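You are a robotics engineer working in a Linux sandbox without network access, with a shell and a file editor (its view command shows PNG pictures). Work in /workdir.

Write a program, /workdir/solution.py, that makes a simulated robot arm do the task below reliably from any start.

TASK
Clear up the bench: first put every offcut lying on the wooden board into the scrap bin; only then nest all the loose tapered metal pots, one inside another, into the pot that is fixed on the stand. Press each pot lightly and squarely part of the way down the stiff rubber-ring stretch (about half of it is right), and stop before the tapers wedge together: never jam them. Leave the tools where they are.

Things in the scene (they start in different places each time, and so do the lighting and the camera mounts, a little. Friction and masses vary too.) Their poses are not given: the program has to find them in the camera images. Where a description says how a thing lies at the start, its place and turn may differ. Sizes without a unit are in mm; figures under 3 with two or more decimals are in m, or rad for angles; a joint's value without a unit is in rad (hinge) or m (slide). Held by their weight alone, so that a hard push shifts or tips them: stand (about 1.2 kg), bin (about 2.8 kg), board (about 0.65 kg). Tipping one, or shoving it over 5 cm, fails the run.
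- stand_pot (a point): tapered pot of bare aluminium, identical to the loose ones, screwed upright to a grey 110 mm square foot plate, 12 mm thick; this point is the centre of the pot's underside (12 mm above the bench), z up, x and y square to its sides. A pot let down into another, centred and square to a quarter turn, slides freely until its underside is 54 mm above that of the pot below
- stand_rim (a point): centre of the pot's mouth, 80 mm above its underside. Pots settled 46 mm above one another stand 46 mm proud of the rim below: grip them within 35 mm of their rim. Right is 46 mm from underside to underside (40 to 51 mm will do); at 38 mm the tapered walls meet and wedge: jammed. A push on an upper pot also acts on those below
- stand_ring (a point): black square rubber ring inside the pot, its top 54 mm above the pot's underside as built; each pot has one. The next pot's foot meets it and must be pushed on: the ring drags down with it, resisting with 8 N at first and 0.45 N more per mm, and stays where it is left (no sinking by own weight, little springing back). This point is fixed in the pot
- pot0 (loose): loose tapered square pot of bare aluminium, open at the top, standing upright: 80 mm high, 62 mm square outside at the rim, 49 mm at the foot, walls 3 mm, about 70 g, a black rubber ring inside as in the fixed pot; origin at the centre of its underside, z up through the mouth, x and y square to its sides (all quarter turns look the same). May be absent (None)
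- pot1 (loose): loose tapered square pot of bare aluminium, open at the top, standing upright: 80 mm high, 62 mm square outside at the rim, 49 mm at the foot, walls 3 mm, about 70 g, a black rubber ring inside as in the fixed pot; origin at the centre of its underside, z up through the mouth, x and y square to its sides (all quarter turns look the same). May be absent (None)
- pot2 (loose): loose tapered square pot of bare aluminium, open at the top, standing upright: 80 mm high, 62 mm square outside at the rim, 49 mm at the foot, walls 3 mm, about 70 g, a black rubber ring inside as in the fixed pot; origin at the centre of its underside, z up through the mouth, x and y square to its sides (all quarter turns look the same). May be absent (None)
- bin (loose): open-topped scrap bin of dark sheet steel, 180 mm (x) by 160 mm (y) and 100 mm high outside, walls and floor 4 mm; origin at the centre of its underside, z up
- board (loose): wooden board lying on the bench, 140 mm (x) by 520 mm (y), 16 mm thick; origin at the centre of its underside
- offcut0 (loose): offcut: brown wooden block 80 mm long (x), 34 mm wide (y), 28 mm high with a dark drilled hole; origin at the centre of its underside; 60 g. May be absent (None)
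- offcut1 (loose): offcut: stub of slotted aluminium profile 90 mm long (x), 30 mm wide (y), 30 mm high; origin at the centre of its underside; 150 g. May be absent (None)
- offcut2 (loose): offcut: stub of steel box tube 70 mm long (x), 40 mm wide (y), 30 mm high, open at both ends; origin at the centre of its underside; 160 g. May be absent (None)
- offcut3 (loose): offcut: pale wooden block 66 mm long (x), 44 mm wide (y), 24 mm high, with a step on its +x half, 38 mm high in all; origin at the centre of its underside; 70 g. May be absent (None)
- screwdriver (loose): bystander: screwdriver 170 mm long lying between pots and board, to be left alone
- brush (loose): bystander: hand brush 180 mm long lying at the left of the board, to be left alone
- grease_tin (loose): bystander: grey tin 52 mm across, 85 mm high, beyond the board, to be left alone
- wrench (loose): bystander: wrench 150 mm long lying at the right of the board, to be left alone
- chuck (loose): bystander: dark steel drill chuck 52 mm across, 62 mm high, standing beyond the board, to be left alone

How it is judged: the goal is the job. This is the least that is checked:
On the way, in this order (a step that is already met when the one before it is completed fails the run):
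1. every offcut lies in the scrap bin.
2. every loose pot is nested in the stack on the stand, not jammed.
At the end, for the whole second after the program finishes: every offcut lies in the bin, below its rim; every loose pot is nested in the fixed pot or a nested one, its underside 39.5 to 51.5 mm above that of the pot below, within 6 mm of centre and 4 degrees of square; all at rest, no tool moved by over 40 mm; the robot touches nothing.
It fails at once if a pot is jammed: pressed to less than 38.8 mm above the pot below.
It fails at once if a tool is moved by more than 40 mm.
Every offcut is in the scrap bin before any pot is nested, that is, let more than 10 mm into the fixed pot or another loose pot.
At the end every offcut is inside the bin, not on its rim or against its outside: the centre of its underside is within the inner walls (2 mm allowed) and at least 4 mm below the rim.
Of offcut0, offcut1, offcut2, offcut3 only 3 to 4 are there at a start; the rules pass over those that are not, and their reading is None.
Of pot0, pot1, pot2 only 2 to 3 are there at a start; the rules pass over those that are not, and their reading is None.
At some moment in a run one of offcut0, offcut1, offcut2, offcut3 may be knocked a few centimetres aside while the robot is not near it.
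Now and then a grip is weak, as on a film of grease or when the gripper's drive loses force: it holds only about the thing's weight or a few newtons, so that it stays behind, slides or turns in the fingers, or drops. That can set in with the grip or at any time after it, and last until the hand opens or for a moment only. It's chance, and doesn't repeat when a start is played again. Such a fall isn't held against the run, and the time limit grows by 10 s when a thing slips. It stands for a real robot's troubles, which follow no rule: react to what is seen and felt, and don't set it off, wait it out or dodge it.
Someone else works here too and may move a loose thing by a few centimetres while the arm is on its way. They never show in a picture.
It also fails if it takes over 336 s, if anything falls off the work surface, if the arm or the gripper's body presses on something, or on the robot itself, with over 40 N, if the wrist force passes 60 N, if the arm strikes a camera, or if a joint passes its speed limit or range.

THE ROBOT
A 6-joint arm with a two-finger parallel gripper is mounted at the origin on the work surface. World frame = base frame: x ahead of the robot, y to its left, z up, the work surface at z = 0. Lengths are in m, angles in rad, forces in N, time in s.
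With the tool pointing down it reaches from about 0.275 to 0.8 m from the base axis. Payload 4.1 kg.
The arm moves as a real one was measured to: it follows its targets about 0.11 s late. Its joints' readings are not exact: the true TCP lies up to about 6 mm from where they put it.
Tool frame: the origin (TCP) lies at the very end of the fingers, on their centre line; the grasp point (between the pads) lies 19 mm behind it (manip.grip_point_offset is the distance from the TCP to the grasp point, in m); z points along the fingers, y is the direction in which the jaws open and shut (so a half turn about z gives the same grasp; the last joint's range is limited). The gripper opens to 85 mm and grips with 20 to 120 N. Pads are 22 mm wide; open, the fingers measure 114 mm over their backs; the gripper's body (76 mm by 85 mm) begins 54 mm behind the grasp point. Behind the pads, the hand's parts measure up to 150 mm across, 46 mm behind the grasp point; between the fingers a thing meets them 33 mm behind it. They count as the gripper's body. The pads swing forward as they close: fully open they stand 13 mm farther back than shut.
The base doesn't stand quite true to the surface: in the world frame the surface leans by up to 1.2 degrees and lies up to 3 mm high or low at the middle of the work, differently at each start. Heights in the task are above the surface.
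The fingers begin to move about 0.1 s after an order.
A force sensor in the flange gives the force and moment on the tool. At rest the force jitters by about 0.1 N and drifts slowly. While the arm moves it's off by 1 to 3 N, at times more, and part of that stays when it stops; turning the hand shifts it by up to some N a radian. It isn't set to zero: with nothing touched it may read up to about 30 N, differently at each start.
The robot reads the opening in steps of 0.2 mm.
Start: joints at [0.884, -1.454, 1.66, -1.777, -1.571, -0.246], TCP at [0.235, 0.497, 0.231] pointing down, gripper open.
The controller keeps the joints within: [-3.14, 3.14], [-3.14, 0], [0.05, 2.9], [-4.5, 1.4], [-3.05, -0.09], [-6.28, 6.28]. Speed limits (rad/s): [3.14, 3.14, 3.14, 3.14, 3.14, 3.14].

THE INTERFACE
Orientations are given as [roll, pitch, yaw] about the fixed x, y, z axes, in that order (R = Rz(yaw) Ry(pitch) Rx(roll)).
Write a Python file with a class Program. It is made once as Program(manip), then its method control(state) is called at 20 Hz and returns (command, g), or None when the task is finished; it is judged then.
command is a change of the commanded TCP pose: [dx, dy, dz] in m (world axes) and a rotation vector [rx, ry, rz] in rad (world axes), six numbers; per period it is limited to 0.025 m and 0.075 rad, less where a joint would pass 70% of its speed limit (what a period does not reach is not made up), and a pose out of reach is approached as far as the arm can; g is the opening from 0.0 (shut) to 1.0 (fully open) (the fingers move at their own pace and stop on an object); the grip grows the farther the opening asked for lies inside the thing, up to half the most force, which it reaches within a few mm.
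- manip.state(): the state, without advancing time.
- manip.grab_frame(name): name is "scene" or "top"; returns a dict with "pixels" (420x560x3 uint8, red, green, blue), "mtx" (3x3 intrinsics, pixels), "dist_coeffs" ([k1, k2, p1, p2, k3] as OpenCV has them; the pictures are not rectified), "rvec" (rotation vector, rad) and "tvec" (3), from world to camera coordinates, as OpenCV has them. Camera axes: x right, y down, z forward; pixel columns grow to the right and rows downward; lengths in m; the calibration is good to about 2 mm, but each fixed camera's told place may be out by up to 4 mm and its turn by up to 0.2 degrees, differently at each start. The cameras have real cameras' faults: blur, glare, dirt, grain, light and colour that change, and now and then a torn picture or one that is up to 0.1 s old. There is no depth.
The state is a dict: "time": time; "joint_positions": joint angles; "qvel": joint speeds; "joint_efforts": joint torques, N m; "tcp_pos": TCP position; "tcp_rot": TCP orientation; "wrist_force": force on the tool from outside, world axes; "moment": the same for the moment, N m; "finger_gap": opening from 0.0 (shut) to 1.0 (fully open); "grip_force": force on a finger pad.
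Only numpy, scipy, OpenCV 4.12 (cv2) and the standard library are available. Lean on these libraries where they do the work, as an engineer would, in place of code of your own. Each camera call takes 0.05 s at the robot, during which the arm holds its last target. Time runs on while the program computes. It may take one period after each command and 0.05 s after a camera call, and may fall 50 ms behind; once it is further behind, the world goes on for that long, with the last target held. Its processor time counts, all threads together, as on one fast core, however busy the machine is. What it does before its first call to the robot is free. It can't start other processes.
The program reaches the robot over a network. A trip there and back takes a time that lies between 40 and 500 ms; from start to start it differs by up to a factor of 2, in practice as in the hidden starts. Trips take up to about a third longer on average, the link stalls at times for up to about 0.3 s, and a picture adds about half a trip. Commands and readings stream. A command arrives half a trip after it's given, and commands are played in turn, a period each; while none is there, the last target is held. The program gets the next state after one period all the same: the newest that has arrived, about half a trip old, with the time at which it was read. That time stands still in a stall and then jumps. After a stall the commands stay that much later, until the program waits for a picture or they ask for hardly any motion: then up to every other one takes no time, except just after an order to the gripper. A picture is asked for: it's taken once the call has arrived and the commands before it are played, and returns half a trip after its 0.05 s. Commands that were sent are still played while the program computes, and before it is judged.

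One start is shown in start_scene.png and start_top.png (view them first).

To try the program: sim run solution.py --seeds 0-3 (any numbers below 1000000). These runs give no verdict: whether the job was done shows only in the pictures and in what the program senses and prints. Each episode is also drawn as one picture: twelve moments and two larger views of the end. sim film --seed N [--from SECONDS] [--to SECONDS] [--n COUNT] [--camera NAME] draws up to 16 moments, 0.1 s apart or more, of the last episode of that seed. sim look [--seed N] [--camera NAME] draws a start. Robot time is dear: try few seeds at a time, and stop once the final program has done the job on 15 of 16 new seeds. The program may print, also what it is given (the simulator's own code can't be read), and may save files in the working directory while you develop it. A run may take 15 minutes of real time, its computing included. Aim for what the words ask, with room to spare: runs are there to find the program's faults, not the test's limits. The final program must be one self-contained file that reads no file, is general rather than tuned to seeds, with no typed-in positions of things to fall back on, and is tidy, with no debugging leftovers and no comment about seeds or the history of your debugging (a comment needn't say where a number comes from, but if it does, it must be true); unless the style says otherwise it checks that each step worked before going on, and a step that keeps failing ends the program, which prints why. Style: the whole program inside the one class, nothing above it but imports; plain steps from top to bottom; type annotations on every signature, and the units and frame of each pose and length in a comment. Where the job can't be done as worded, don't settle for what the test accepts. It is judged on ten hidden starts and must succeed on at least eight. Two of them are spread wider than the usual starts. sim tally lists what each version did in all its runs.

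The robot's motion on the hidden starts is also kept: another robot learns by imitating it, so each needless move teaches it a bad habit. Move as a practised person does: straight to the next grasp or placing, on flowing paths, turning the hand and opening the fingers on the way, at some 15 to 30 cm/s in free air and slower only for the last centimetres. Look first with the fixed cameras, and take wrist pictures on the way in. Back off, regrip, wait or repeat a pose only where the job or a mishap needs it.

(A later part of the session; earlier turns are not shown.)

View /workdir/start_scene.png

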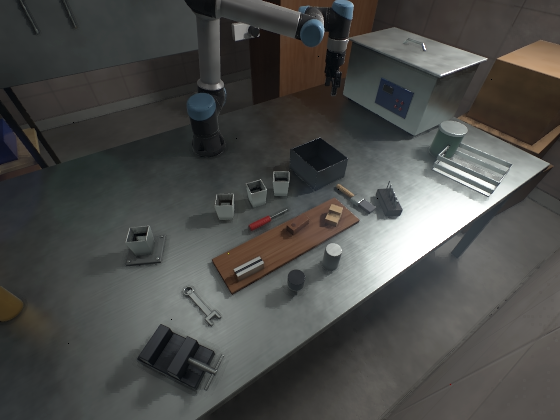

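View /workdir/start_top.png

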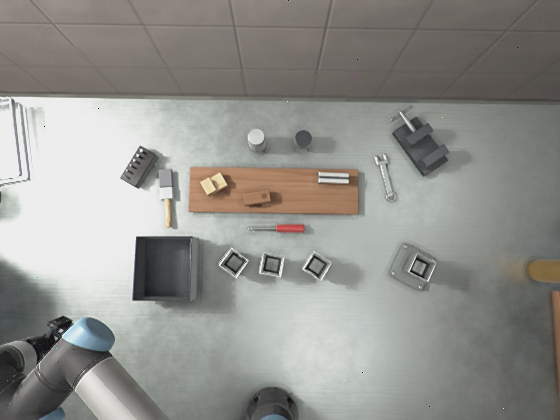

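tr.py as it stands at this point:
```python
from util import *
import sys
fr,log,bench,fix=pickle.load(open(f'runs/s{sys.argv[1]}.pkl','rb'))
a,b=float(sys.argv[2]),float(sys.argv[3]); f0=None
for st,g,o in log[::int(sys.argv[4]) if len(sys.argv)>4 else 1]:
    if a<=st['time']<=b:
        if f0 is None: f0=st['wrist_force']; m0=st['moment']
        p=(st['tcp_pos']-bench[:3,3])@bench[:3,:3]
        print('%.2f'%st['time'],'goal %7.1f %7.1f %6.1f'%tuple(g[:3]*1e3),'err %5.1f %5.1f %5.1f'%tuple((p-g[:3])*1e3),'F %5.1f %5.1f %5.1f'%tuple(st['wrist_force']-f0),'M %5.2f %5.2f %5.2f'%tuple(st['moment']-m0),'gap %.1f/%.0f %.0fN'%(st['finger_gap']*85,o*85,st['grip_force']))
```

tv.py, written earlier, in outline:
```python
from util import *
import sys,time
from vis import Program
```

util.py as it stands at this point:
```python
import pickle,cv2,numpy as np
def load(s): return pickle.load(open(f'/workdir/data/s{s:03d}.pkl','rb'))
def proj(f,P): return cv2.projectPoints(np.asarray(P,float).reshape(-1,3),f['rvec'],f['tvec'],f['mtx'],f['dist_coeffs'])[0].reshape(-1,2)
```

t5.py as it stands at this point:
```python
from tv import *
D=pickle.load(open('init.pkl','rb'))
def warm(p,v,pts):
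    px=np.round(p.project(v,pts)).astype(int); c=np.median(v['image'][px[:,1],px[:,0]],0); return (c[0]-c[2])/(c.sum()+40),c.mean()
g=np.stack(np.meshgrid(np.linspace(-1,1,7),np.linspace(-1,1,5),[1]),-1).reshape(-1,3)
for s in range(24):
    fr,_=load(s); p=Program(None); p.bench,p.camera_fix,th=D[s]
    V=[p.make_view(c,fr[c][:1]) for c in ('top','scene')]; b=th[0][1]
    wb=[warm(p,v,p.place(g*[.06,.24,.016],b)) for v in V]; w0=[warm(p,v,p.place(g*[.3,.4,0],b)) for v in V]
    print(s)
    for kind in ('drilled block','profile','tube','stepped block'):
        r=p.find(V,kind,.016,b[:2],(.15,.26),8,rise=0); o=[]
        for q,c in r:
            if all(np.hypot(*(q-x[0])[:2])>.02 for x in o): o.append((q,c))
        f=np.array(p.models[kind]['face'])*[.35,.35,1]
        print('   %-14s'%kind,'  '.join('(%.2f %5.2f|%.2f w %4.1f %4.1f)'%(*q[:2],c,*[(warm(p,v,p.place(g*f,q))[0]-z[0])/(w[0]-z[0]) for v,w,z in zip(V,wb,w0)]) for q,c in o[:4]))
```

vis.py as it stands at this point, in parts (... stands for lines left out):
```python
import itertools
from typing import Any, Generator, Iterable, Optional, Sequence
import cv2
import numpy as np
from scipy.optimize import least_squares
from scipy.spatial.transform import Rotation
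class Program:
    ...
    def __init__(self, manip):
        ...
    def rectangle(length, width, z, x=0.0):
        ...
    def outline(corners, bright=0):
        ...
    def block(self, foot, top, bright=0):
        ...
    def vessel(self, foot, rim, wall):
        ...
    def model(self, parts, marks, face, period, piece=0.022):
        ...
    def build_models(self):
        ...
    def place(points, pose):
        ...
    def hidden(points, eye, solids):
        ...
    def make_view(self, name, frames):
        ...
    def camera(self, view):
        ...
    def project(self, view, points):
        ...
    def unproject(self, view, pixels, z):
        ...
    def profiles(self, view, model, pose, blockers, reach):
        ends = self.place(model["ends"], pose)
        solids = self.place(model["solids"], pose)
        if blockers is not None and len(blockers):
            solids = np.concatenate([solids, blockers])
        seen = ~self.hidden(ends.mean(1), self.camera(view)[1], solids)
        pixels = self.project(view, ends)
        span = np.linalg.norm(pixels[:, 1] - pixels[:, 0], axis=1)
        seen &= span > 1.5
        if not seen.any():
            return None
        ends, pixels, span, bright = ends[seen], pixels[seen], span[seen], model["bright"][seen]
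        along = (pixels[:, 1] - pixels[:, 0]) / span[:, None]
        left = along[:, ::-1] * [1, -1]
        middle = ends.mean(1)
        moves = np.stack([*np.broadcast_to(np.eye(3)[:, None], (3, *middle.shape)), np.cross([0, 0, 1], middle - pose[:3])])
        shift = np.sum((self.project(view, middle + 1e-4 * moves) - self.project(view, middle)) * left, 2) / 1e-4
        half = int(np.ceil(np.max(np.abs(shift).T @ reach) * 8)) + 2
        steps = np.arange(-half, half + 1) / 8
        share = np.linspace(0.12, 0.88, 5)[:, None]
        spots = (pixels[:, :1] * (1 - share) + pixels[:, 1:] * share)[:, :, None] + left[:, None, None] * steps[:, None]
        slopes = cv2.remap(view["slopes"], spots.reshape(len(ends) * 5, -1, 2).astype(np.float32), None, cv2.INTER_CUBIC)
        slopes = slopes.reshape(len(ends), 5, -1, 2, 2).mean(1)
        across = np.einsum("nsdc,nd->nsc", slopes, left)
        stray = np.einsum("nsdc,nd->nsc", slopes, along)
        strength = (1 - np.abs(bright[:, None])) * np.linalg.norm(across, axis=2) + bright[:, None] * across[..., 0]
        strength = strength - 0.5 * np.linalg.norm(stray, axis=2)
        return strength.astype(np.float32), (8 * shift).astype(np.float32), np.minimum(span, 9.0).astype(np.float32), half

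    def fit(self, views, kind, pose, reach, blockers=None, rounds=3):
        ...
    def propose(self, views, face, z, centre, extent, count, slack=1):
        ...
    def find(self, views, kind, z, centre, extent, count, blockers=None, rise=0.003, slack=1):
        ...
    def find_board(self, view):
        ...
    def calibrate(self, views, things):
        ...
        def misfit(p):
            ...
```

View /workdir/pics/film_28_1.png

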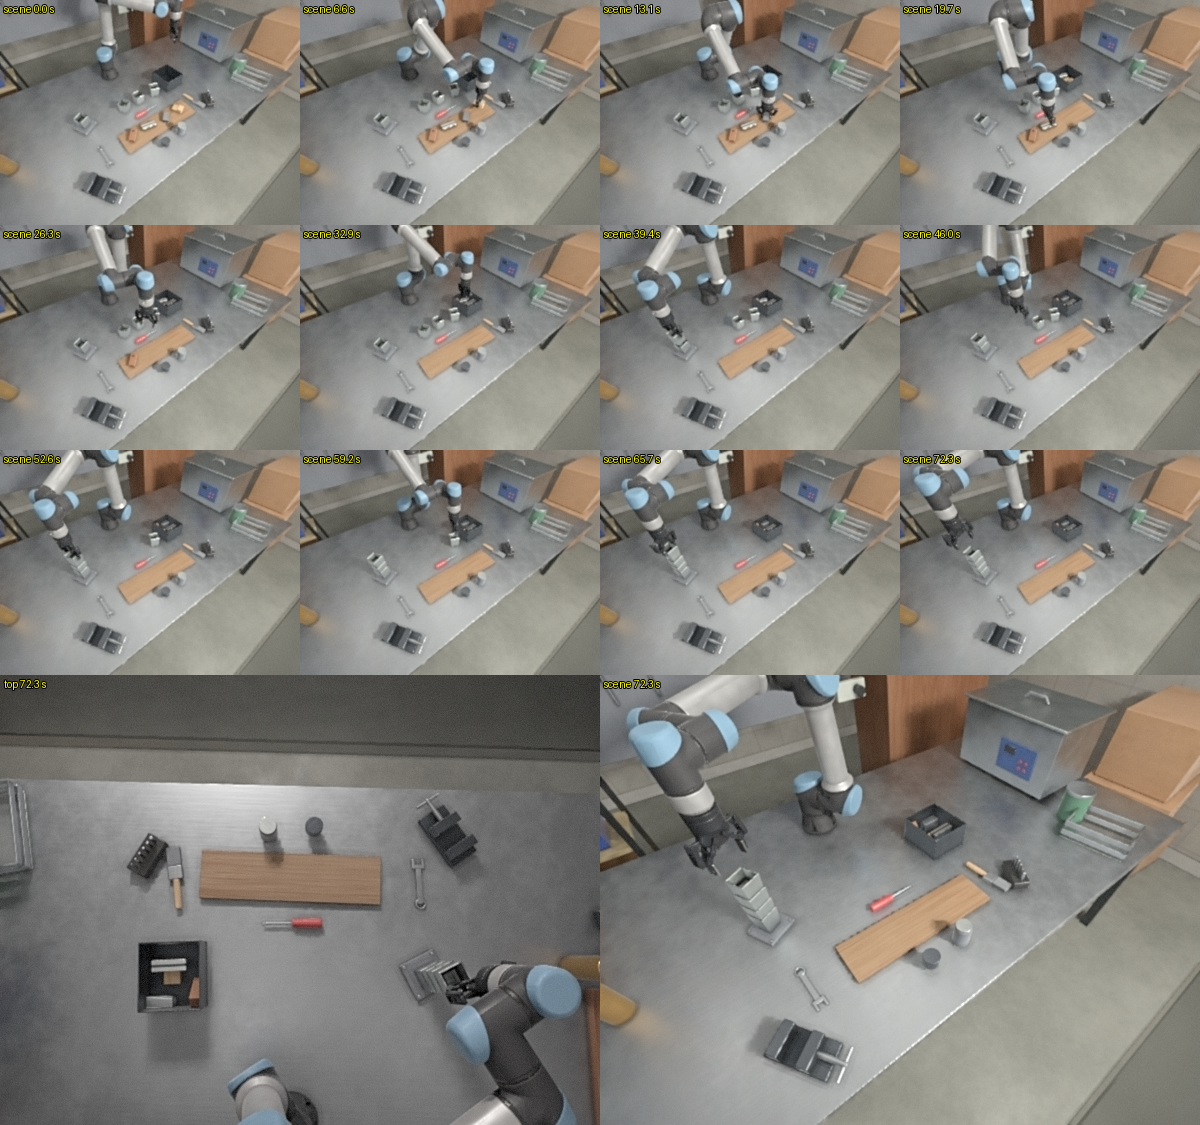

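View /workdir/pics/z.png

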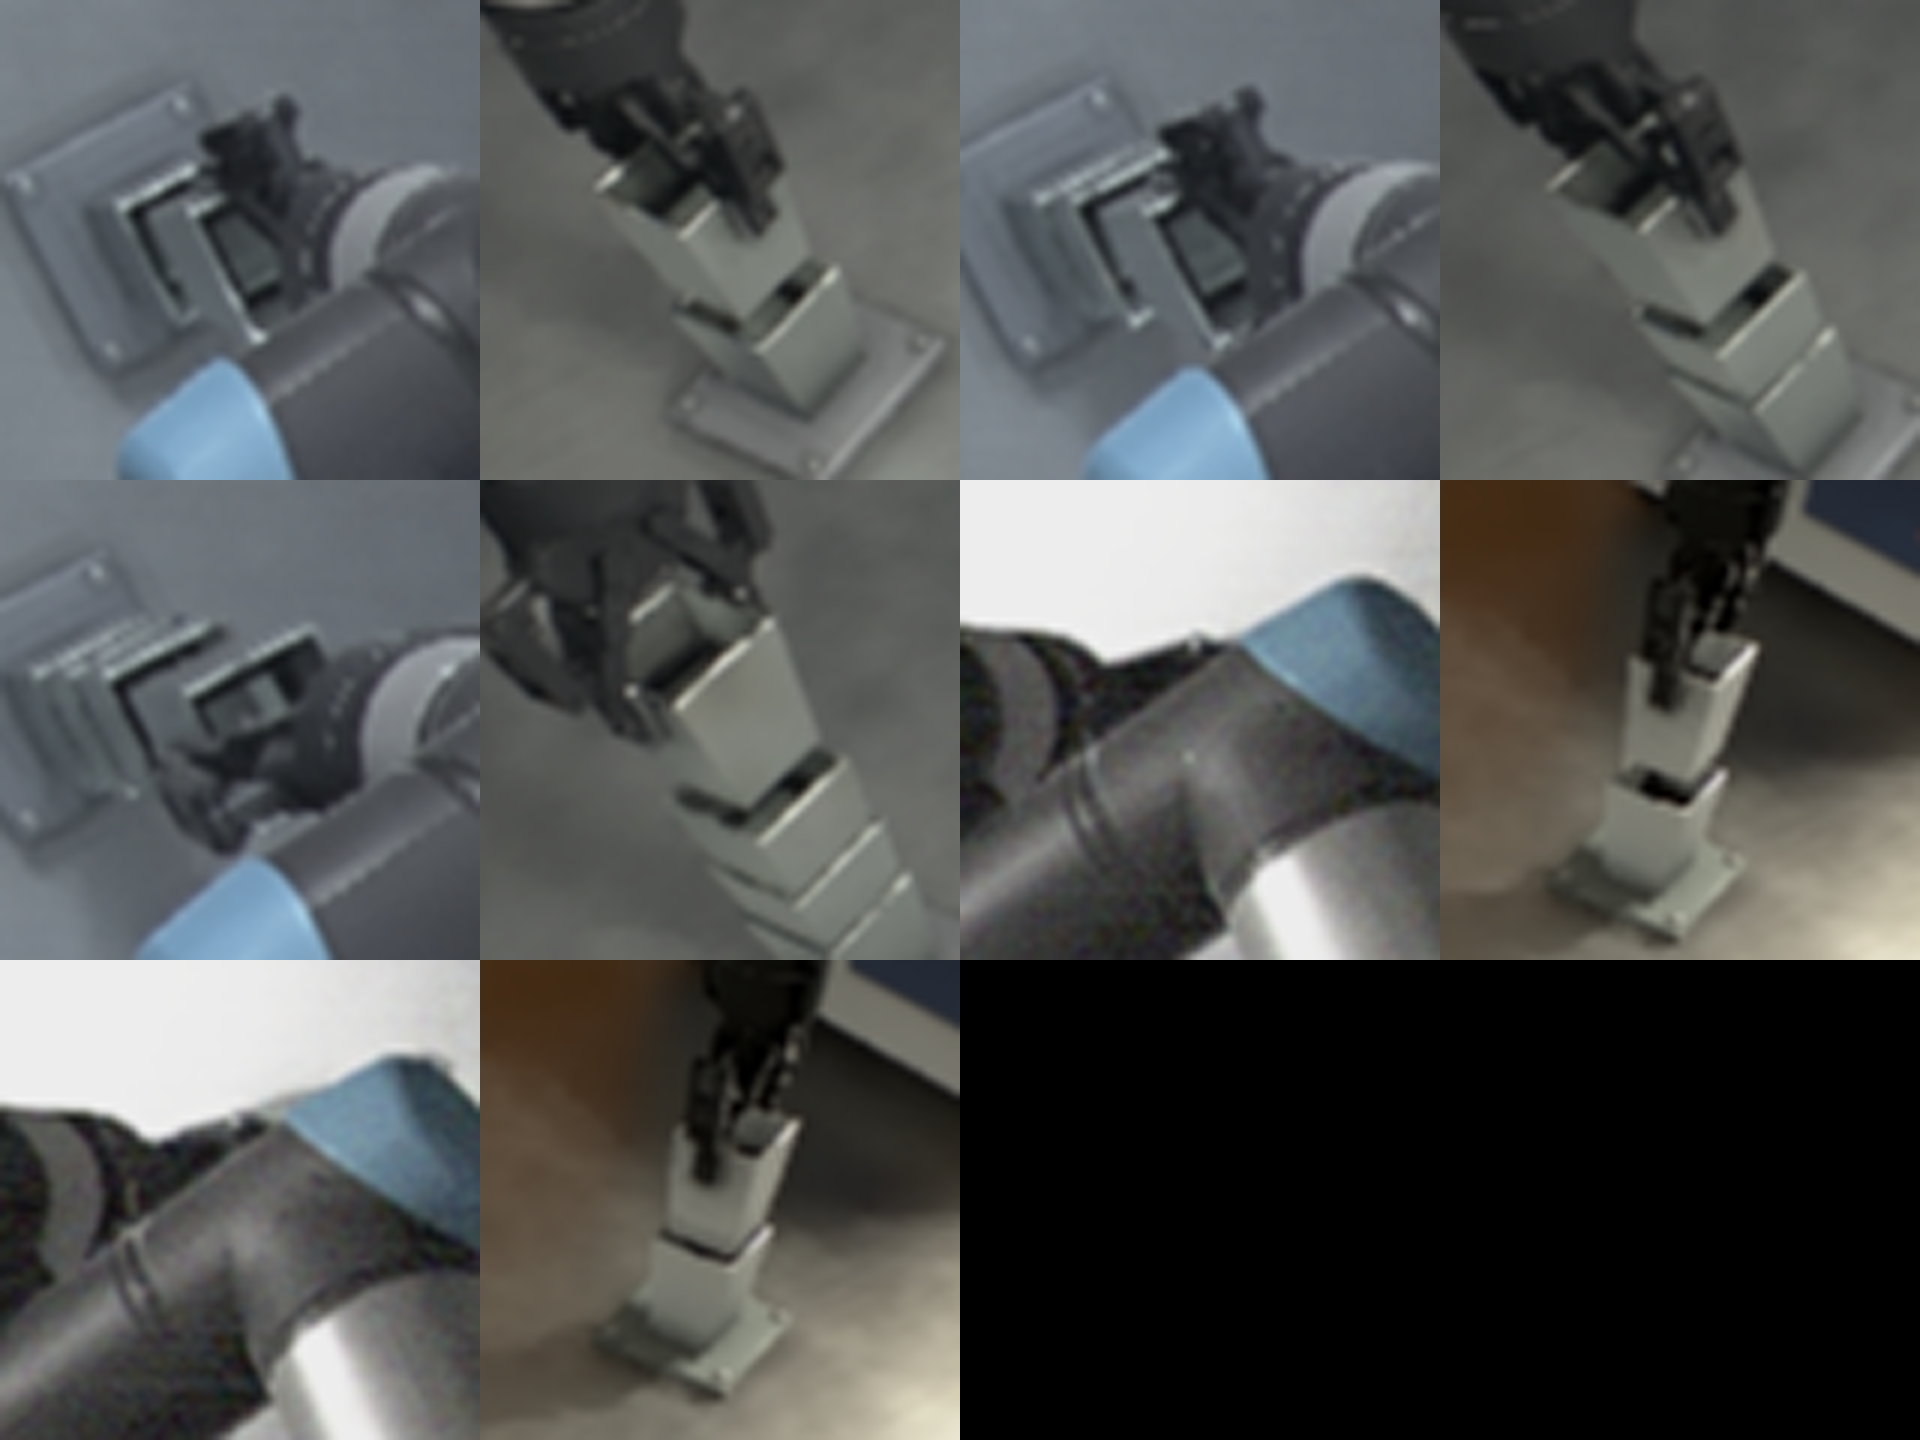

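```bash
cd /workdir; python3 tr.py 2 5.6 11.2 2; cat > hov.py <<'E'
from tv import *
import importlib
mod=importlib.import_module(sys.argv[1]); rows=[]
for s in sys.argv[2:]:
    fr,log,bench,fix=pickle.load(open(f'runs/s{s}.pkl','rb'))
    p=mod.Program(None); p.bench,p.camera_fix=bench,fix
    for i,(n,f,st,goal,T) in enumerate(fr):
        if n=='scene' and i>1 and fr[i-1][0]=='scene':
            v=p.make_view(n,[f]); c=np.round(p.project(v,goal[:3]-[0,0,.02])).astype(int)
            p.state=st;p.goal=goal
            im=cv2.resize(cv2.getRectSubPix(f['pixels'],(81,81),tuple(map(float,c)))[...,::-1],None,fx=6,fy=6,interpolation=cv2.INTER_CUBIC)
            for so in p.arm():
                h=cv2.convexHull(((p.project(v,so)-c+40.5)*6).astype(np.int32)); cv2.polylines(im,[h],True,(0,255,0))
            rows.append(im)
while len(rows)%4: rows.append(rows[0]*0)
cv2.imwrite('pics/z.png',np.vstack([np.hstack(rows[i:i+4]) for i in range(0,len(rows),4)]))
E
python3 hov.py v1 1 2
```

View /workdir/pics/z.png

```text
5.64 goal   651.2   150.7   24.0 err   0.0   0.0  14.1 F   0.0   0.0   0.0 M  0.00  0.00  0.00 gap 65.9/0 0N
5.75 goal   651.2   150.7   24.0 err   0.0   0.0   7.6 F   0.1  -1.0  -0.1 M  0.01 -0.01 -0.00 gap 65.9/0 0N
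5.84 goal   651.2   150.7   24.0 err  -0.0  -0.0   2.7 F  -0.2  -0.7  -0.1 M  0.00  0.00 -0.01 gap 65.9/0 0N
5.95 goal   651.2   150.7   24.0 err  -0.1  -0.0   0.3 F  -0.3  -0.4  -0.5 M  0.01 -0.01 -0.00 gap 62.5/0 0N
6.05 goal   651.2   150.7   24.0 err  -0.0   0.0   0.0 F  -0.5  -0.3   0.1 M  0.01 -0.00 -0.00 gap 47.9/0 0N
6.13 goal   651.2   150.7   24.0 err   0.0  -0.0   0.0 F  -0.0  -0.5   0.1 M -0.01 -0.07  0.00 gap 35.5/0 0N
6.25 goal   651.2   150.7   24.0 err   0.2   0.0   0.3 F  -0.3  -0.8   2.5 M  0.01  0.05 -0.01 gap 32.8/0 61N
6.33 goal   651.2   150.7   27.6 err   0.2   0.0  -3.3 F  -0.3  -0.8   2.6 M  0.01  0.06 -0.01 gap 32.8/0 61N
6.46 goal   651.2   150.7   38.0 err   0.2   0.0 -13.7 F  -0.5  -0.8   2.7 M  0.01  0.06 -0.01 gap 32.8/0 61N
6.55 goal   651.2   150.7   55.3 err   0.2   0.0 -31.0 F   0.0  -0.6   2.2 M  0.01 -0.01 -0.00 gap 32.8/0 61N
6.65 goal   651.2   150.7   79.7 err  -0.1  -0.0 -54.2 F  -0.2  -0.8  -1.6 M -0.00 -0.01 -0.01 gap 32.8/0 61N
6.75 goal   650.9   149.9  107.5 err   0.1   0.6 -76.6 F   0.9  -0.2  -1.9 M  0.00  0.01  0.00 gap 32.8/0 61N
6.85 goal   648.0   143.5  130.4 err   2.9   7.1 -87.2 F   0.6  -0.5  -1.5 M -0.00  0.01 -0.00 gap 32.8/0 61N
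6.95 goal   642.4   130.4  145.6 err   8.6  20.2 -83.1 F   0.3  -0.5  -1.5 M  0.01  0.01 -0.01 gap 32.8/0 61N
7.04 goal   633.7   110.5  153.7 err  17.4  40.1 -68.0 F   0.2   0.7  -1.5 M  0.03 -0.01 -0.00 gap 32.8/0 61N
7.14 goal   622.7    85.1  155.0 err  27.6  63.1 -43.1 F   2.5   0.2   0.5 M  0.09 -0.04 -0.01 gap 32.8/0 61N
7.25 goal   611.6    59.5  155.0 err  34.9  79.8 -20.6 F  -0.1  -0.2   0.6 M  0.12 -0.06 -0.01 gap 32.8/0 61N
7.35 goal   600.5    33.9  155.0 err  39.5  90.3  -7.5 F  -0.6   0.9  -0.2 M  0.11 -0.06  0.01 gap 32.8/0 61N
7.46 goal   589.4     8.3  155.0 err  40.3  92.1  -1.2 F   0.5  -0.7  -0.3 M  0.03 -0.02 -0.02 gap 32.8/0 61N
7.54 goal   578.3   -17.3  155.0 err  42.4  96.9  -0.2 F  -0.1  -0.0  -0.7 M  0.00 -0.01  0.01 gap 32.8/0 61N
7.65 goal   567.2   -43.0  155.0 err  41.5  94.9   0.0 F  -0.0  -1.2  -0.6 M  0.00  0.01 -0.01 gap 32.8/0 61N
7.73 goal   556.1   -68.6  155.0 err  43.3  99.1   0.1 F  -0.5  -0.5  -1.4 M -0.01  0.00 -0.00 gap 32.8/0 61N
7.82 goal   545.0   -94.2  155.0 err  45.2 103.4   0.0 F  -1.0  -0.6   0.0 M -0.00  0.01 -0.00 gap 32.8/0 61N
7.95 goal   533.9  -119.8  155.0 err  41.4  94.9   0.0 F  -1.1  -0.9  -1.1 M  0.01  0.00 -0.01 gap 32.8/0 61N
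8.06 goal   522.8  -145.4  155.0 err  40.5  92.7   0.0 F  -0.5  -0.2   0.4 M  0.00 -0.00 -0.01 gap 32.8/0 61N
8.15 goal   511.7  -171.0  155.0 err  41.5  94.9   0.0 F   0.4  -1.6  -0.2 M -0.01  0.01 -0.00 gap 32.8/0 61N
8.22 goal   500.6  -196.6  155.0 err  44.2 101.3  -0.0 F  -0.6  -1.2  -0.6 M -0.00  0.01 -0.02 gap 32.8/0 61N
8.33 goal   489.5  -222.2  155.0 err  43.3  99.2   0.0 F   0.1  -0.3  -0.3 M -0.01  0.01 -0.00 gap 32.8/0 61N
8.45 goal   478.4  -247.8  155.0 err  41.5  94.9   0.0 F   1.2  -1.9  -1.4 M -0.01  0.01 -0.01 gap 32.8/0 61N
8.55 goal   467.3  -273.5  155.0 err  41.5  94.9   0.1 F   1.1   0.1  -1.3 M -0.01 -0.00 -0.00 gap 32.8/0 61N
8.66 goal   456.2  -299.1  155.0 err  40.6  92.8   0.0 F   0.8   0.1  -1.7 M  0.00  0.01 -0.00 gap 32.8/0 61N
8.75 goal   445.1  -324.7  154.6 err  41.5  95.0   0.4 F   1.2  -0.4  -2.1 M -0.00  0.01 -0.01 gap 32.8/0 61N
8.85 goal   435.5  -346.8  148.6 err  40.0  91.5   6.4 F  -0.8  -0.7  -0.3 M -0.00  0.01 -0.00 gap 32.8/0 61N
8.95 goal   429.0  -361.6  135.4 err  35.3  80.8  19.5 F  -1.2  -0.5  -1.4 M -0.01  0.02  0.00 gap 32.8/0 61N
9.04 goal   425.4  -369.9  115.1 err  28.7  65.6  39.8 F  -0.1  -0.7  -0.2 M -0.01  0.02 -0.00 gap 32.8/0 61N
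9.15 goal   424.6  -371.8   95.5 err  18.1  40.7  57.1 F   0.9  -2.1  -0.6 M -0.10  0.05  0.00 gap 32.8/0 61N
9.24 goal   424.6  -371.8   82.7 err  10.2  22.5  62.6 F   0.3  -0.6  -0.6 M -0.12  0.06  0.01 gap 32.8/0 61N
9.34 goal   424.6  -371.8   72.8 err   4.2   8.9  57.9 F   0.3  -0.6   1.2 M -0.12  0.05 -0.00 gap 32.8/0 61N
9.45 goal   424.6  -371.8   66.8 err   0.9   1.8  42.3 F   0.2  -1.1  -0.7 M -0.10  0.03 -0.00 gap 32.8/0 61N
9.54 goal   424.6  -371.8   65.0 err   0.1   0.4  28.3 F   0.3  -1.2  -2.3 M -0.04  0.01  0.00 gap 32.8/48 61N
9.62 goal   424.6  -371.8   66.3 err  -0.1   0.1  17.4 F  -0.4  -1.0  -1.3 M -0.02 -0.00  0.01 gap 32.8/72 61N
10.71 goal   424.6  -371.8   72.6 err   0.0   0.0  -7.6 F   0.1  -0.8  -0.5 M -0.01  0.01 -0.01 gap 47.9/72 0N
10.81 goal   424.7  -371.7   86.1 err  -0.2  -0.0 -21.0 F  -0.0  -0.6  -0.7 M -0.00  0.01 -0.02 gap 47.9/72 0N
10.91 goal   427.1  -370.1  106.0 err  -2.5  -1.7 -38.8 F   0.1  -1.2  -0.6 M -0.01  0.00  0.00 gap 56.3/72 0N
10.99 goal   434.3  -364.9  125.7 err  -9.3  -6.4 -54.1 F   3.6  -0.4  -4.5 M  0.11 -0.89 -0.04 gap 68.1/72 2N
11.10 goal   446.3  -356.3  139.7 err -21.5 -15.3 -56.0 F  -1.3  -0.6  -1.1 M -0.03  0.02 -0.01 gap 72.0/72 0N
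```

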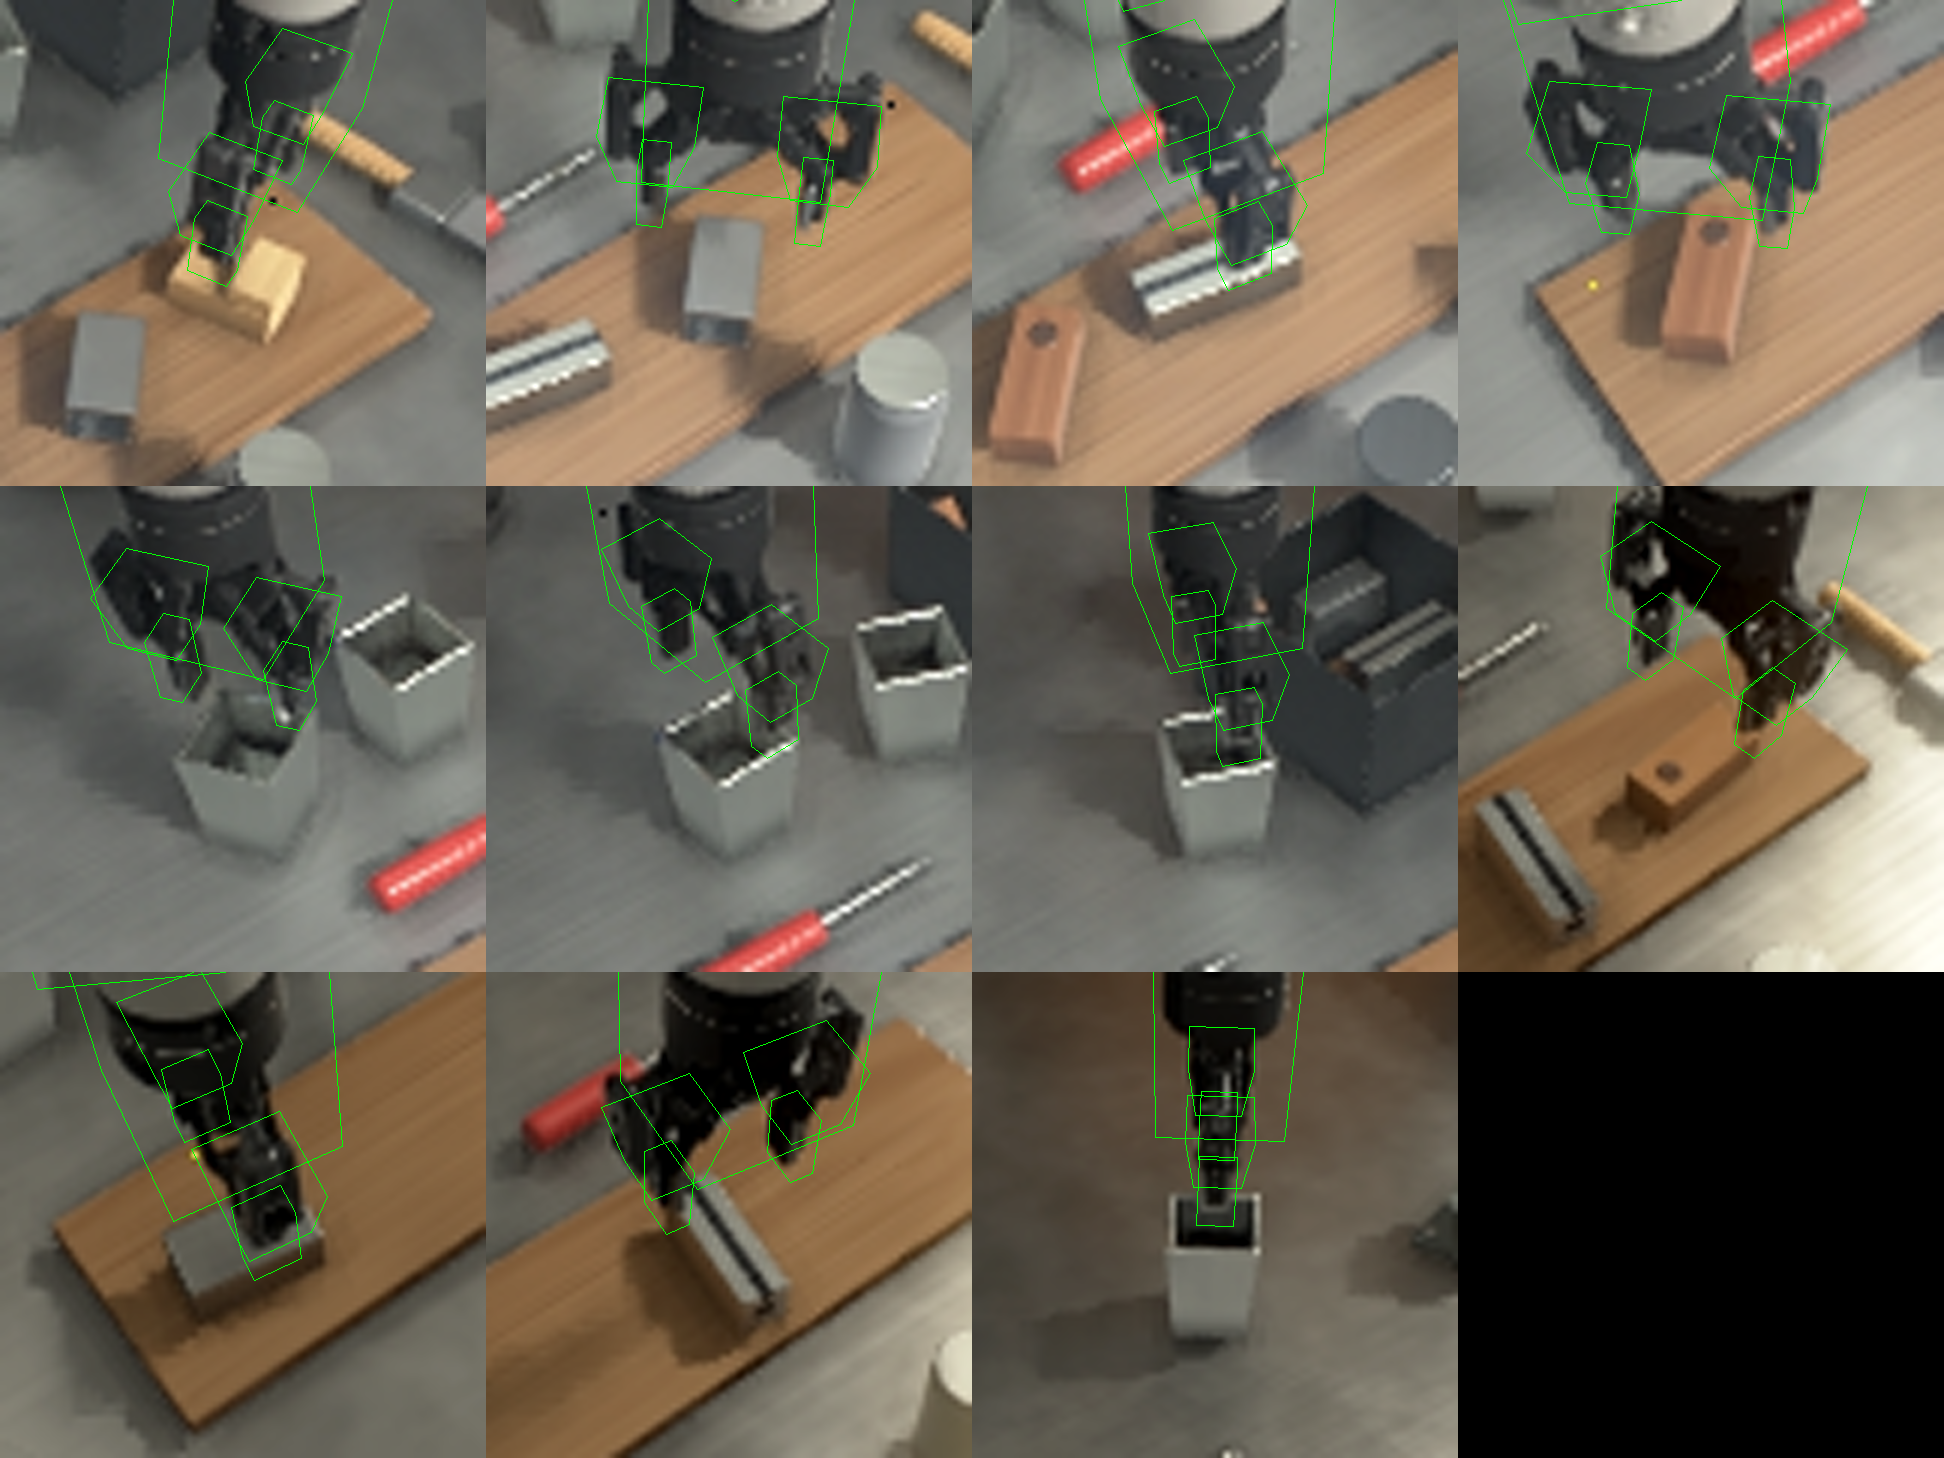

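```bash
cd /workdir; cat > solution.py <<'E'
from typing import Any, Generator, Optional, Sequence

import cv2
import numpy as np
from scipy.optimize import least_squares
from scipy.spatial.transform import Rotation


class Program:
    """Puts the offcuts into the scrap bin, then nests the loose pots in the pot on the stand.

    Lengths are in m, angles in rad, forces in N and times in s. Unless a comment says otherwise,
    places are in the bench frame: the world frame, leaned and lifted so that the work surface is z = 0.
    A thing's pose is [x, y, z, yaw] of the centre of its underside.
    A hand pose is [x, y, z, yaw, pitch] of the TCP; at pitch 0 the fingers point straight down, and the
    jaws shut across the yaw direction.
    Steps are generators: each yields one (command, opening) a period and returns whether it worked.
    """

    Array = np.ndarray
    Steps = Generator[tuple, None, Any]
    Thing = tuple[str, np.ndarray]  # name of a model, pose

    PERIOD = 0.05  # s
    STROKE = 0.085  # m between the open pads
    SPEED = 0.28  # m/s in free air
    ACCELERATION = 0.8  # m/s^2
    TRIES = 5  # at any one thing

    # Sizes in m: length, width, height.
    OFFCUTS = {"profile": (0.090, 0.030, 0.030), "tube": (0.070, 0.040, 0.030),
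               "stepped block": (0.066, 0.044, 0.038), "drilled block": (0.080, 0.034, 0.028)}
    BOARD_TOP = 0.016  # m above the bench
    PLATE_TOP = 0.012  # m above the bench
    POT_HEIGHT = 0.080  # m
    POT_GRIP = 0.047  # m from a pot's underside up to the TCP that holds it
    RING_TOP = 0.054  # m above a pot's underside
    PRESS = 0.008  # m down the ring's 16 mm stretch
    CLEAR = 0.155  # m, TCP height at which a held thing passes over everything but the stack

    def __init__(self, manip: Any) -> None:
        cv2.setNumThreads(1)
        self.manip = manip
        self.state: dict = {}
        self.models = self.build_models()
        self.bench = np.eye(4)  # bench frame in the world frame
        self.camera_fix = {"top": np.zeros(6), "scene": np.zeros(6)}  # shift (m) and turn (rad), world axes
        self.first_views: list = []
        self.things: dict = {}  # all that stands on the bench, by name
        self.binned: list = []  # names of the offcuts in the bin
        self.levels = [0.0]  # m, underside of each stacked pot above that of the fixed one
        self.tries: dict = {}
        self.goal = np.zeros(5)  # hand pose last commanded
        self.sent = (np.zeros(3), Rotation.identity())  # the same in the world frame
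        self.lean = np.zeros(3)  # rad, world axes: the part of the bench's lean the hand has taken on
        self.opening = self.STROKE  # m asked of the fingers
        self.held = 0.0  # m between the pads on the thing held, 0 with an empty hand
        # Belief about a held pot's offset from its nominal place under the TCP, in m: the arm's error
        # against the cameras (x, y), its change at the stand (x, y, z) and this grip's own part (x, y, z).
        self.error = np.array([0, 0, 0, 0, -0.002, 0, 0, 0])
        self.error_spread = np.diag(np.array([3, 3, 1.5, 1.5, 1.5, 1, 1, 0.8]) * 1e-3) ** 2
        self.error_to_offset = np.zeros((3, 8))
        self.steps = self.job()

    def control(self, state: dict) -> Optional[tuple]:
        self.state = state
        try:
            return next(self.steps, None)
        except RuntimeError as reason:
            print(f"Stopped: {reason}")
            return None

    def report(self, text: str) -> None:
        print(f"{self.state['time']:5.1f} s  {text}")

    # ---------------------------------------------------------------------------------- the job

    def job(self) -> Steps:
        self.sent = (np.array(self.state["tcp_pos"]), Rotation.from_euler("xyz", self.state["tcp_rot"]))
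        self.survey()
        self.goal = np.r_[self.tcp(), self.state["tcp_rot"][2], 0]

        while names := [name for name in self.OFFCUTS if name in self.things]:
            name = self.choose(names, self.goal)
            if not ((yield from self.pick(name)) and (yield from self.put_in_bin(name))):
                yield from self.recover(name)

        while names := [name for name in self.things if name.startswith("pot")]:
            name = self.choose(names, self.things["stand"][1])
            if self.things[name][0] == "fallen pot":
                worked = (yield from self.pick(name)) and (yield from self.stand_up(name))
            else:
                worked = (yield from self.pick(name)) and (yield from self.nest(name))
            if not worked:
                yield from self.recover(name)

        yield from self.move([self.goal[:3] + [0, 0, 0.07]])
        self.report(f"done: {len(self.binned)} offcuts in the bin, {len(self.levels) - 1} pots nested")

    def pick(self, name: str) -> Steps:
        """Go to a thing, make sure from just above that it is still there, and grip it."""
        self.tries[name] = self.tries.get(name, 0) + 1
        if self.tries[name] > self.TRIES:
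            raise RuntimeError(f"{self.TRIES} tries at the {name} have failed")
        grasp, gap, _ = self.grasp_for(name)
        if not (yield from self.travel(self.before(grasp), opening=gap)):
            return False
        score, shift = self.track(self.look(["scene"]), name)
        if score < 0.35 and self.tries[name] == 1:
            self.report(f"the {name} is not where it was")
            return False
        if shift > 0:
            grasp, self.opening, _ = self.grasp_for(name)
        if shift > 0.006:
            yield from self.move([self.before(grasp)[:3]], grasp[3:])
        creep = 0.06 if self.tries[name] == 1 else 0.025  # m/s while the fingers pass the thing's top
        if not (yield from self.move([self.before(grasp, 0.05)[:3], grasp[:3]], grasp[3:], slow=(0.03, creep), limit=9)):
            return False
        return (yield from self.grip(name, self.models[self.things[name][0]]["face"][1]))

    def put_in_bin(self, name: str) -> Steps:
        """Carry the held offcut over the bin, see where the bin now stands, lower it in and let go."""
        place = self.bin_place()
        if not (yield from self.travel(np.r_[place[:2], 0.135, place[3:]])):
            return False
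        last = sum(other in self.things for other in self.OFFCUTS) == 1
        views = self.look(["top", "scene"] if last else ["scene"])
        if self.track(views, "bin")[1] > 0.006:
            place = self.bin_place()
            yield from self.move([np.r_[place[:2], self.goal[2]]], place[3:])
        if last:
            self.check_nothing_missed(views)
        yield from self.move([place[:3]], slow=(0.02, 0.08), limit=8)
        if self.dropped():
            return False
        yield from self.release(self.held + 0.014)
        del self.things[name]
        self.binned.append(name)
        self.report(f"the {name} is in the bin")
        return True

    def bin_place(self) -> Array:
        """Hand pose for letting go in the bin: two rows side by side, the second layer a little higher."""
        pose = self.things["bin"][1]
        count = len(self.binned)
        along, across = (0.014, -0.014, -0.014, 0.014)[count % 4], (0.023, -0.023)[count % 2]
        spot = self.place(np.array([across, along, 0.065 if count < 2 else 0.092]), pose)
        return np.r_[spot, self.nearest_yaw(pose[3] + np.pi / 2, np.pi), 0]

    def nest(self, name: str) -> Steps:
        """Carry the held pot over the stack, line it up by eye, let it in and press it home."""
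        stand = self.things["stand"][1]
        pick_yaw, yaw = self.goal[3], self.nearest_yaw(stand[3], np.pi / 2)
        self.expect_offset(pick_yaw, yaw)
        hover = self.over_stack(self.POT_HEIGHT + 0.020)
        if not (yield from self.travel(np.r_[hover, yaw, 0])):
            return False
        yield from self.wait(0.15)
        views = self.look(["top", "scene"])
        if self.dropped():
            return False
        held_pot = self.place(self.models["pot"]["solids"], np.r_[self.goal[:3] + self.offset(), yaw])
        if self.track(views, "stand", held_pot)[1] > 0.006:
            yaw = self.nearest_yaw(self.things["stand"][1][3], np.pi / 2)
            yield from self.move([self.over_stack(self.POT_HEIGHT + 0.020)], [yaw, 0])
            yield from self.wait(0.15)
            views = self.look(["top", "scene"])
        self.measure_held_pot(views)

        tare = yield from self.enter_mouth()
        if tare is None:
            return False
        ring = self.over_stack(self.RING_TOP)[2]  # TCP height at which the foot meets the ring
        pressed = 0.0
        for _ in range(self.TRIES):
            pressed, worked = yield from self.press(ring, pressed, tare)
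            yield from self.release(self.STROKE)
            if worked:
                break
            self.report(f"the {name} gave way in the fingers after {pressed * 1e3:.1f} mm: gripping it anew")
            ring = self.things["stand"][1][2] + self.levels[-1] + self.RING_TOP + self.POT_GRIP
            yield from self.wait(0.2)
            yield from self.move([np.r_[self.goal[:2], ring - pressed]])
            yield from self.wait(0.3)
            tare = self.wrench()
            if not (yield from self.grip(name, 0.062)):
                return False
        else:
            raise RuntimeError(f"the {name} cannot be pressed home")

        del self.things[name]
        self.levels.append(self.levels[-1] + self.RING_TOP - pressed)
        self.models["stand"] = self.stack_model(self.levels)
        self.report(f"the {name} is nested, {pressed * 1e3:.1f} mm down the ring")
        return True

    def over_stack(self, height: float) -> Array:
        """TCP place that centres the held pot on the stack, `height` (m) above the top pot's underside."""
        return self.things["stand"][1][:3] + [0, 0, self.levels[-1] + height] - self.offset()

    def enter_mouth(self) -> Steps:
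        """Lower the pot's foot gently through the stack's mouth; if it lands on the rim, lift and shift it.

        Returns the sensor's reading with nothing touched, or None if the foot does not go in.
        """
        nudge = np.zeros(3)  # m, shifts away from where the foot has touched
        for _ in range(8):
            doubt = 0.0015 + 1.5 * np.sqrt(self.offset_spread()[2, 2])  # m, on the rim's height
            rim = self.over_stack(self.POT_HEIGHT) + nudge
            if not (yield from self.move([rim + [0, 0, doubt + 0.002]], limit=8)) and self.dropped():
                return None
            readings = [self.wrench()]
            for _ in range(200):
                tare = np.median(readings[-12:], axis=0)
                readings.append(self.wrench())
                load, z = readings[-1] - tare, self.tcp()[2]
                if self.dropped():
                    return None
                if load[2] > 3.0:
                    break
                if z < rim[2] - doubt:
                    return tare
                # The target leads the hand by 3.2 mm at most, which bounds the force of a landing.
                yield self.send(self.lowered(0.0007, z - 0.0032))
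            yield from self.back_off(0.003)
            self.report("the foot touched the rim: shifting it")
            self.learn_offset(np.r_[self.offset()[:2], self.offset()[2] + rim[2] - z], np.diag([1.0, 1.0, 0.0007 ** 2]))
            lever = 0.173 + self.POT_GRIP  # m from the sensor down to the foot
            touch = np.array([-load[4] - lever * load[0], load[3] - lever * load[1], 0])
            nudge -= 0.002 * touch / (np.linalg.norm(touch) + 1e-9)
        return None

    def press(self, ring: float, pressed: float, tare: Array) -> Steps:
        """Slide the pot down to the ring and push it on, yielding to the walls so that it centres.

        `ring` is the TCP height (m) at which the foot should meet the ring as built, `pressed` how far (m)
        the ring has been pushed so far. Only travel made against the ring's force counts, so a pot that
        slides in the fingers adds nothing. Returns the new `pressed` and whether that is enough.
        """
        give = 0.0008  # m the arm yields under the ring's force
        floor = ring - self.PRESS - 0.003 - give  # m, lowest target: 5 mm short of wedging
        last_z, pushing, push = self.tcp()[2], False, 0.0
        for _ in range(200):
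            load, z = self.wrench() - tare, self.tcp()[2]
            push = load[2] - 0.3 * np.hypot(load[0], load[1])  # N, less the walls' friction
            if pushing and push > 5.5:
                pressed += last_z - z
            last_z, pushing = z, push > 5.5
            if pressed > self.PRESS - 0.0005 or z < floor + give + 0.0003 or push > 14.5 or self.dropped():
                break
            step, lead = (0.0012, 0.007) if self.goal[2] > ring + 0.002 else (0.0008, 0.005)
            goal = self.lowered(step, max(floor, z - lead, z - (self.PRESS - pressed) - give))
            side = load[[0, 1, 5]] - np.clip(load[[0, 1, 5]], [-1.5, -1.5, -0.05], [1.5, 1.5, 0.05])
            goal[[0, 1, 3]] += np.clip(side * [2e-5, 2e-5, 0.008], [-2e-4, -2e-4, -0.002], [2e-4, 2e-4, 0.002])
            yield self.send(goal)
        if push > 14.5:
            pressed = max(pressed, min(ring - last_z, self.PRESS))
            yield from self.back_off(0.0)
        elif pressed > self.PRESS - 0.0005 and abs(ring - last_z - pressed) < 0.004:
            centre = self.things["stand"][1][:2] - self.goal[:2]
            self.learn_offset(np.r_[centre, self.offset()[2] + ring - last_z - pressed], np.eye(3) * 0.001 ** 2)
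        return pressed, pressed > 0.005 and push > 7.5

    def lowered(self, step: float, lowest: float) -> Array:
        """The commanded hand pose taken down by `step` (m), but not below the height `lowest` (m)."""
        goal = self.goal.copy()
        goal[2] = min(goal[2], max(goal[2] - step, lowest))
        return goal

    # ---------------------------------------------------------------------------------- mishaps

    def recover(self, name: str) -> Steps:
        """After a miss, a bump or a drop: free the hand and find the thing again."""
        spot = self.tcp()
        self.report(f"looking for the {name} again")
        if self.held and not self.dropped():
            pose = self.things[name][1]
            home = np.r_[pose[:2], pose[2] + (self.POT_GRIP if name.startswith("pot") else 0.008) + 0.006]
            yield from self.travel(np.r_[home, self.goal[3:]])
            spot = home
        yield from self.release(max(self.opening, self.gap() + 0.02))
        if np.linalg.norm(spot[:2] - self.things[name][1][:2]) < 0.06:
            yield from self.move([np.r_[self.goal[:2], max(self.goal[2], self.things[name][1][2] + 0.14)]])
            if self.track(self.look(["top", "scene"]), name)[0] > 0.65:
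                return
        for side in (1, -1):
            bearing = np.arctan2(spot[1], spot[0])
            bearing = np.clip(bearing + side * (0.9 if bearing < 0.25 else -0.9), -1.3, 1.3)
            yield from self.travel(np.array([0.4 * np.cos(bearing), 0.4 * np.sin(bearing), 0.28, self.goal[3], 0]))
            views = self.look(["top", "scene"], 2)
            for other in ("bin", "stand"):
                self.track(views, other)
            if self.search(views, name, spot):
                return
            if name in self.OFFCUTS and self.distance(spot[None] * [1, 1, 0], "bin")[0] < 0.06:
                self.report(f"the {name} fell into the bin")
                del self.things[name]
                self.binned.append(name)
                return
        raise RuntimeError(f"the {name} cannot be found")

    def search(self, views: list, name: str, spot: Array) -> bool:
        """Look around `spot` (m) for a thing that may have fallen onto any of its sides."""
        blockers = self.blockers(name)
        old = self.things[name][1]
        found = []
        if name in self.OFFCUTS:
            kinds = [name] + [kind for kind in self.models if kind.startswith(name + " ")]
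        else:
            kinds = ["pot", "fallen pot"]
            seat = self.things["stand"][1] + [0, 0, self.levels[-1] + self.RING_TOP + 0.008, 0]
            pose, score = self.fit(views, "pot", seat, [0.004, 0.004, 0.014, 0.06], blockers)
            if pose[2] > seat[2] - 0.018:
                found.append((score, "pot", pose))
        others = [other for other in self.things if other not in (name, "board")]
        for kind in kinds:
            for pose, score in self.find(views, kind, 0.008, spot[:2], (0.2, 0.2), 16, blockers, rise=0.007):
                before = self.fit(self.first_views, kind, pose, [0.002, 0.002, 0, 0], rounds=1)[1]
                new = score - before > 0.2 or np.linalg.norm(pose[:2] - old[:2]) < 0.02
                if new and all(self.distance(pose[None, :3], other)[0] > 0.008 for other in others):
                    found.append((score, kind, pose))
        if not found:
            return False
        score, kind, pose = found[int(np.argmax([entry[0] for entry in found]))]
        if score < 0.5:
            return False
        pose = self.fit(views, kind, pose, [0.003, 0.003, 0.003, 0.04], blockers)[0]
        pose[2] = max(pose[2], 0.0)
        self.things[name] = (kind, pose)
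        self.report(f"found it: {kind} at {pose.round(3)}")
        return True

    def stand_up(self, name: str) -> Steps:
        """Tip the held fallen pot upright, by leaning the hand the other way, and set it down."""
        way = np.sign(self.goal[4])
        pitch = self.goal[4] - way * 1.49
        heading = np.array([np.cos(self.goal[3]), np.sin(self.goal[3]), 0])
        pose = self.things[name][1] * [1, 1, 0, 1]
        down = pose[:3] + [0, 0, 0.068 - 0.014 * np.cos(pitch)] - 0.014 * np.sin(pitch) * heading
        path = [self.goal[:3] + [0, 0, 0.09], down + [0, 0, 0.06], down + [0, 0, 0.026]]
        if not (yield from self.move(path, [self.goal[3], pitch], straight=(0.04, 0.02))):
            return False
        yield from self.wait(0.3)
        tare = self.wrench()
        while self.wrench()[2] - tare[2] < 4 and self.goal[2] > down[2] - 0.015:
            yield self.send(self.lowered(0.0008, self.tcp()[2] - 0.0035))
        pose[2] = max(self.tcp()[2] - down[2], 0.0)
        yield from self.back_off(0.0)
        yield from self.release(self.STROKE)
        self.things[name] = ("pot", pose)
        yield from self.move([self.before(self.goal, 0.07)[:3]])
        self.report(f"the {name} stands again")
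        return True

    # ---------------------------------------------------------------------------------- grasps

    def choose(self, names: list, near: Array) -> str:
        """Of the things with room around them for the hand, the one closest to the pose `near`."""
        costs = [np.linalg.norm(self.things[name][1][:2] - near[:2]) - 40 * min(self.grasp_for(name)[2], 0.008)
                 for name in names]
        return names[int(np.argmin(costs))]

    def grasp_for(self, name: str) -> tuple[Array, float, float]:
        """The best hand pose for gripping a thing, the opening (m) to come with and the room (m) left."""
        kind, pose = self.things[name]
        _, width, height = self.models[kind]["face"]
        options = []  # place in the thing's frame, turn against it, pitch, opening, cost
        if kind == "pot":
            options = [([0, 0, self.POT_GRIP], turn, 0.0, self.STROKE, 0.0) for turn in (0, np.pi / 2)]
        elif kind == "fallen pot":
            options = [([0.018, 0, 0.020], 0.0, 0.745, self.STROKE, 0.0)]
        else:
            for along in (0.0, 0.012, -0.012):
                for spare in (0.032, 0.020):
                    cost = 0.1 * abs(along) + 0.2 * (0.032 - spare)
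                    options.append(([along, 0, max(0.008, height - 0.030)], 0.0, 0.0, width + spare, cost))
        best = (-np.inf, None)
        for spot, turn, pitch, gap, cost in options:
            yaw = self.nearest_yaw(pose[3] + turn, np.pi)
            grasp = np.r_[self.place(np.array(spot), pose), yaw, pitch * np.round(np.cos(yaw - pose[3]))]
            corners = self.hand_solids(grasp, gap)[1:].reshape(-1, 3)
            room = min(self.distance(corners, other).min() for other in self.things if other not in (name, "board"))
            merit = min(room, 0.015) - cost - 0.002 * abs(yaw - self.goal[3])
            if merit > best[0]:
                best = (merit, (grasp, gap, room))
        return best[1]

    @staticmethod
    def before(grasp: Array, distance: float = 0.065) -> Array:
        """The hand pose `distance` (m) back along the fingers from `grasp`."""
        yaw, pitch = grasp[3:]
        return grasp + distance * np.array([np.cos(yaw) * np.sin(pitch), np.sin(yaw) * np.sin(pitch), np.cos(pitch), 0, 0])

    def distance(self, points: Array, name: str) -> Array:
        """How far (m) each point lies outside the box around a thing; negative inside."""
        kind, pose = self.things[name]
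        size = self.models[kind]["size"]
        local = self.place(points - pose[:3], np.array([0, 0, 0, -pose[3]]))
        return np.max(np.c_[np.abs(local[:, :2]) - size[:2] / 2, local[:, 2] - size[2]], axis=1)

    def grip(self, name: str, width: float) -> Steps:
        """Shut the fingers on a thing `width` (m) wide, softly at the touch, and check that it is there."""
        while self.opening > width - 0.004:
            self.opening -= 0.006 if self.opening > width + 0.007 else 0.002
            yield self.send(self.goal)
        self.opening = width - 0.012 if name.startswith("pot") else 0.010
        gaps = {}  # m, by the time of the reading
        for _ in range(30):
            yield self.send(self.goal)
            gaps[self.state["time"]] = self.gap()
            recent = list(gaps.values())[-2:]
            if len(recent) == 2 and np.ptp(recent) < 0.0005 and (self.state["grip_force"] > 25 or len(gaps) > 12):
                break
        self.held = self.gap() if self.opening + 0.006 < self.gap() < width + 0.012 else 0.0
        if not self.held:
            self.report(f"the fingers missed the {name}")
        return bool(self.held)

    def release(self, gap: float) -> Steps:
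        """Open the fingers to `gap` (m) and wait until they have let go."""
        grip, self.held = self.gap(), 0.0
        self.opening = min(gap, self.STROKE)
        for _ in range(20):
            yield self.send(self.goal)
            if self.gap() > min(grip + 0.001, self.opening - 0.002):
                break

    def dropped(self) -> bool:
        return bool(self.held) and self.gap() < max(self.held - 0.015, self.opening + 0.003)

    # ---------------------------------------------------------------------------------- the held pot

    def offset(self) -> Array:
        """Believed place (m) of the held pot's underside, from the TCP."""
        return self.error_to_offset @ self.error - [0, 0, self.POT_GRIP]

    def offset_spread(self) -> Array:
        return self.error_to_offset @ self.error_spread @ self.error_to_offset.T

    def expect_offset(self, pick_yaw: float, yaw: float) -> None:
        """Start the belief for a new grip, taken at `pick_yaw` and carried to `yaw`.

        The jaws centre the pot between them, but along the pads it keeps the place it had on the bench.
        """
        kept = np.outer([np.cos(yaw), np.sin(yaw), 0], [np.cos(pick_yaw), np.sin(pick_yaw)])
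        self.error_to_offset = np.c_[np.eye(3, 2) - kept, np.eye(3), np.eye(3)]
        self.error[5:] = self.error_spread[5:] = self.error_spread[:, 5:] = 0
        self.error_spread[5:, 5:] = np.diag([0.001, 0.001, 0.0008]) ** 2

    def learn_offset(self, seen: Array, spread: Array) -> None:
        """Kalman update with an offset `seen` (m) of covariance `spread` (m^2); a surprise means a slip."""
        surprise = seen - self.offset()
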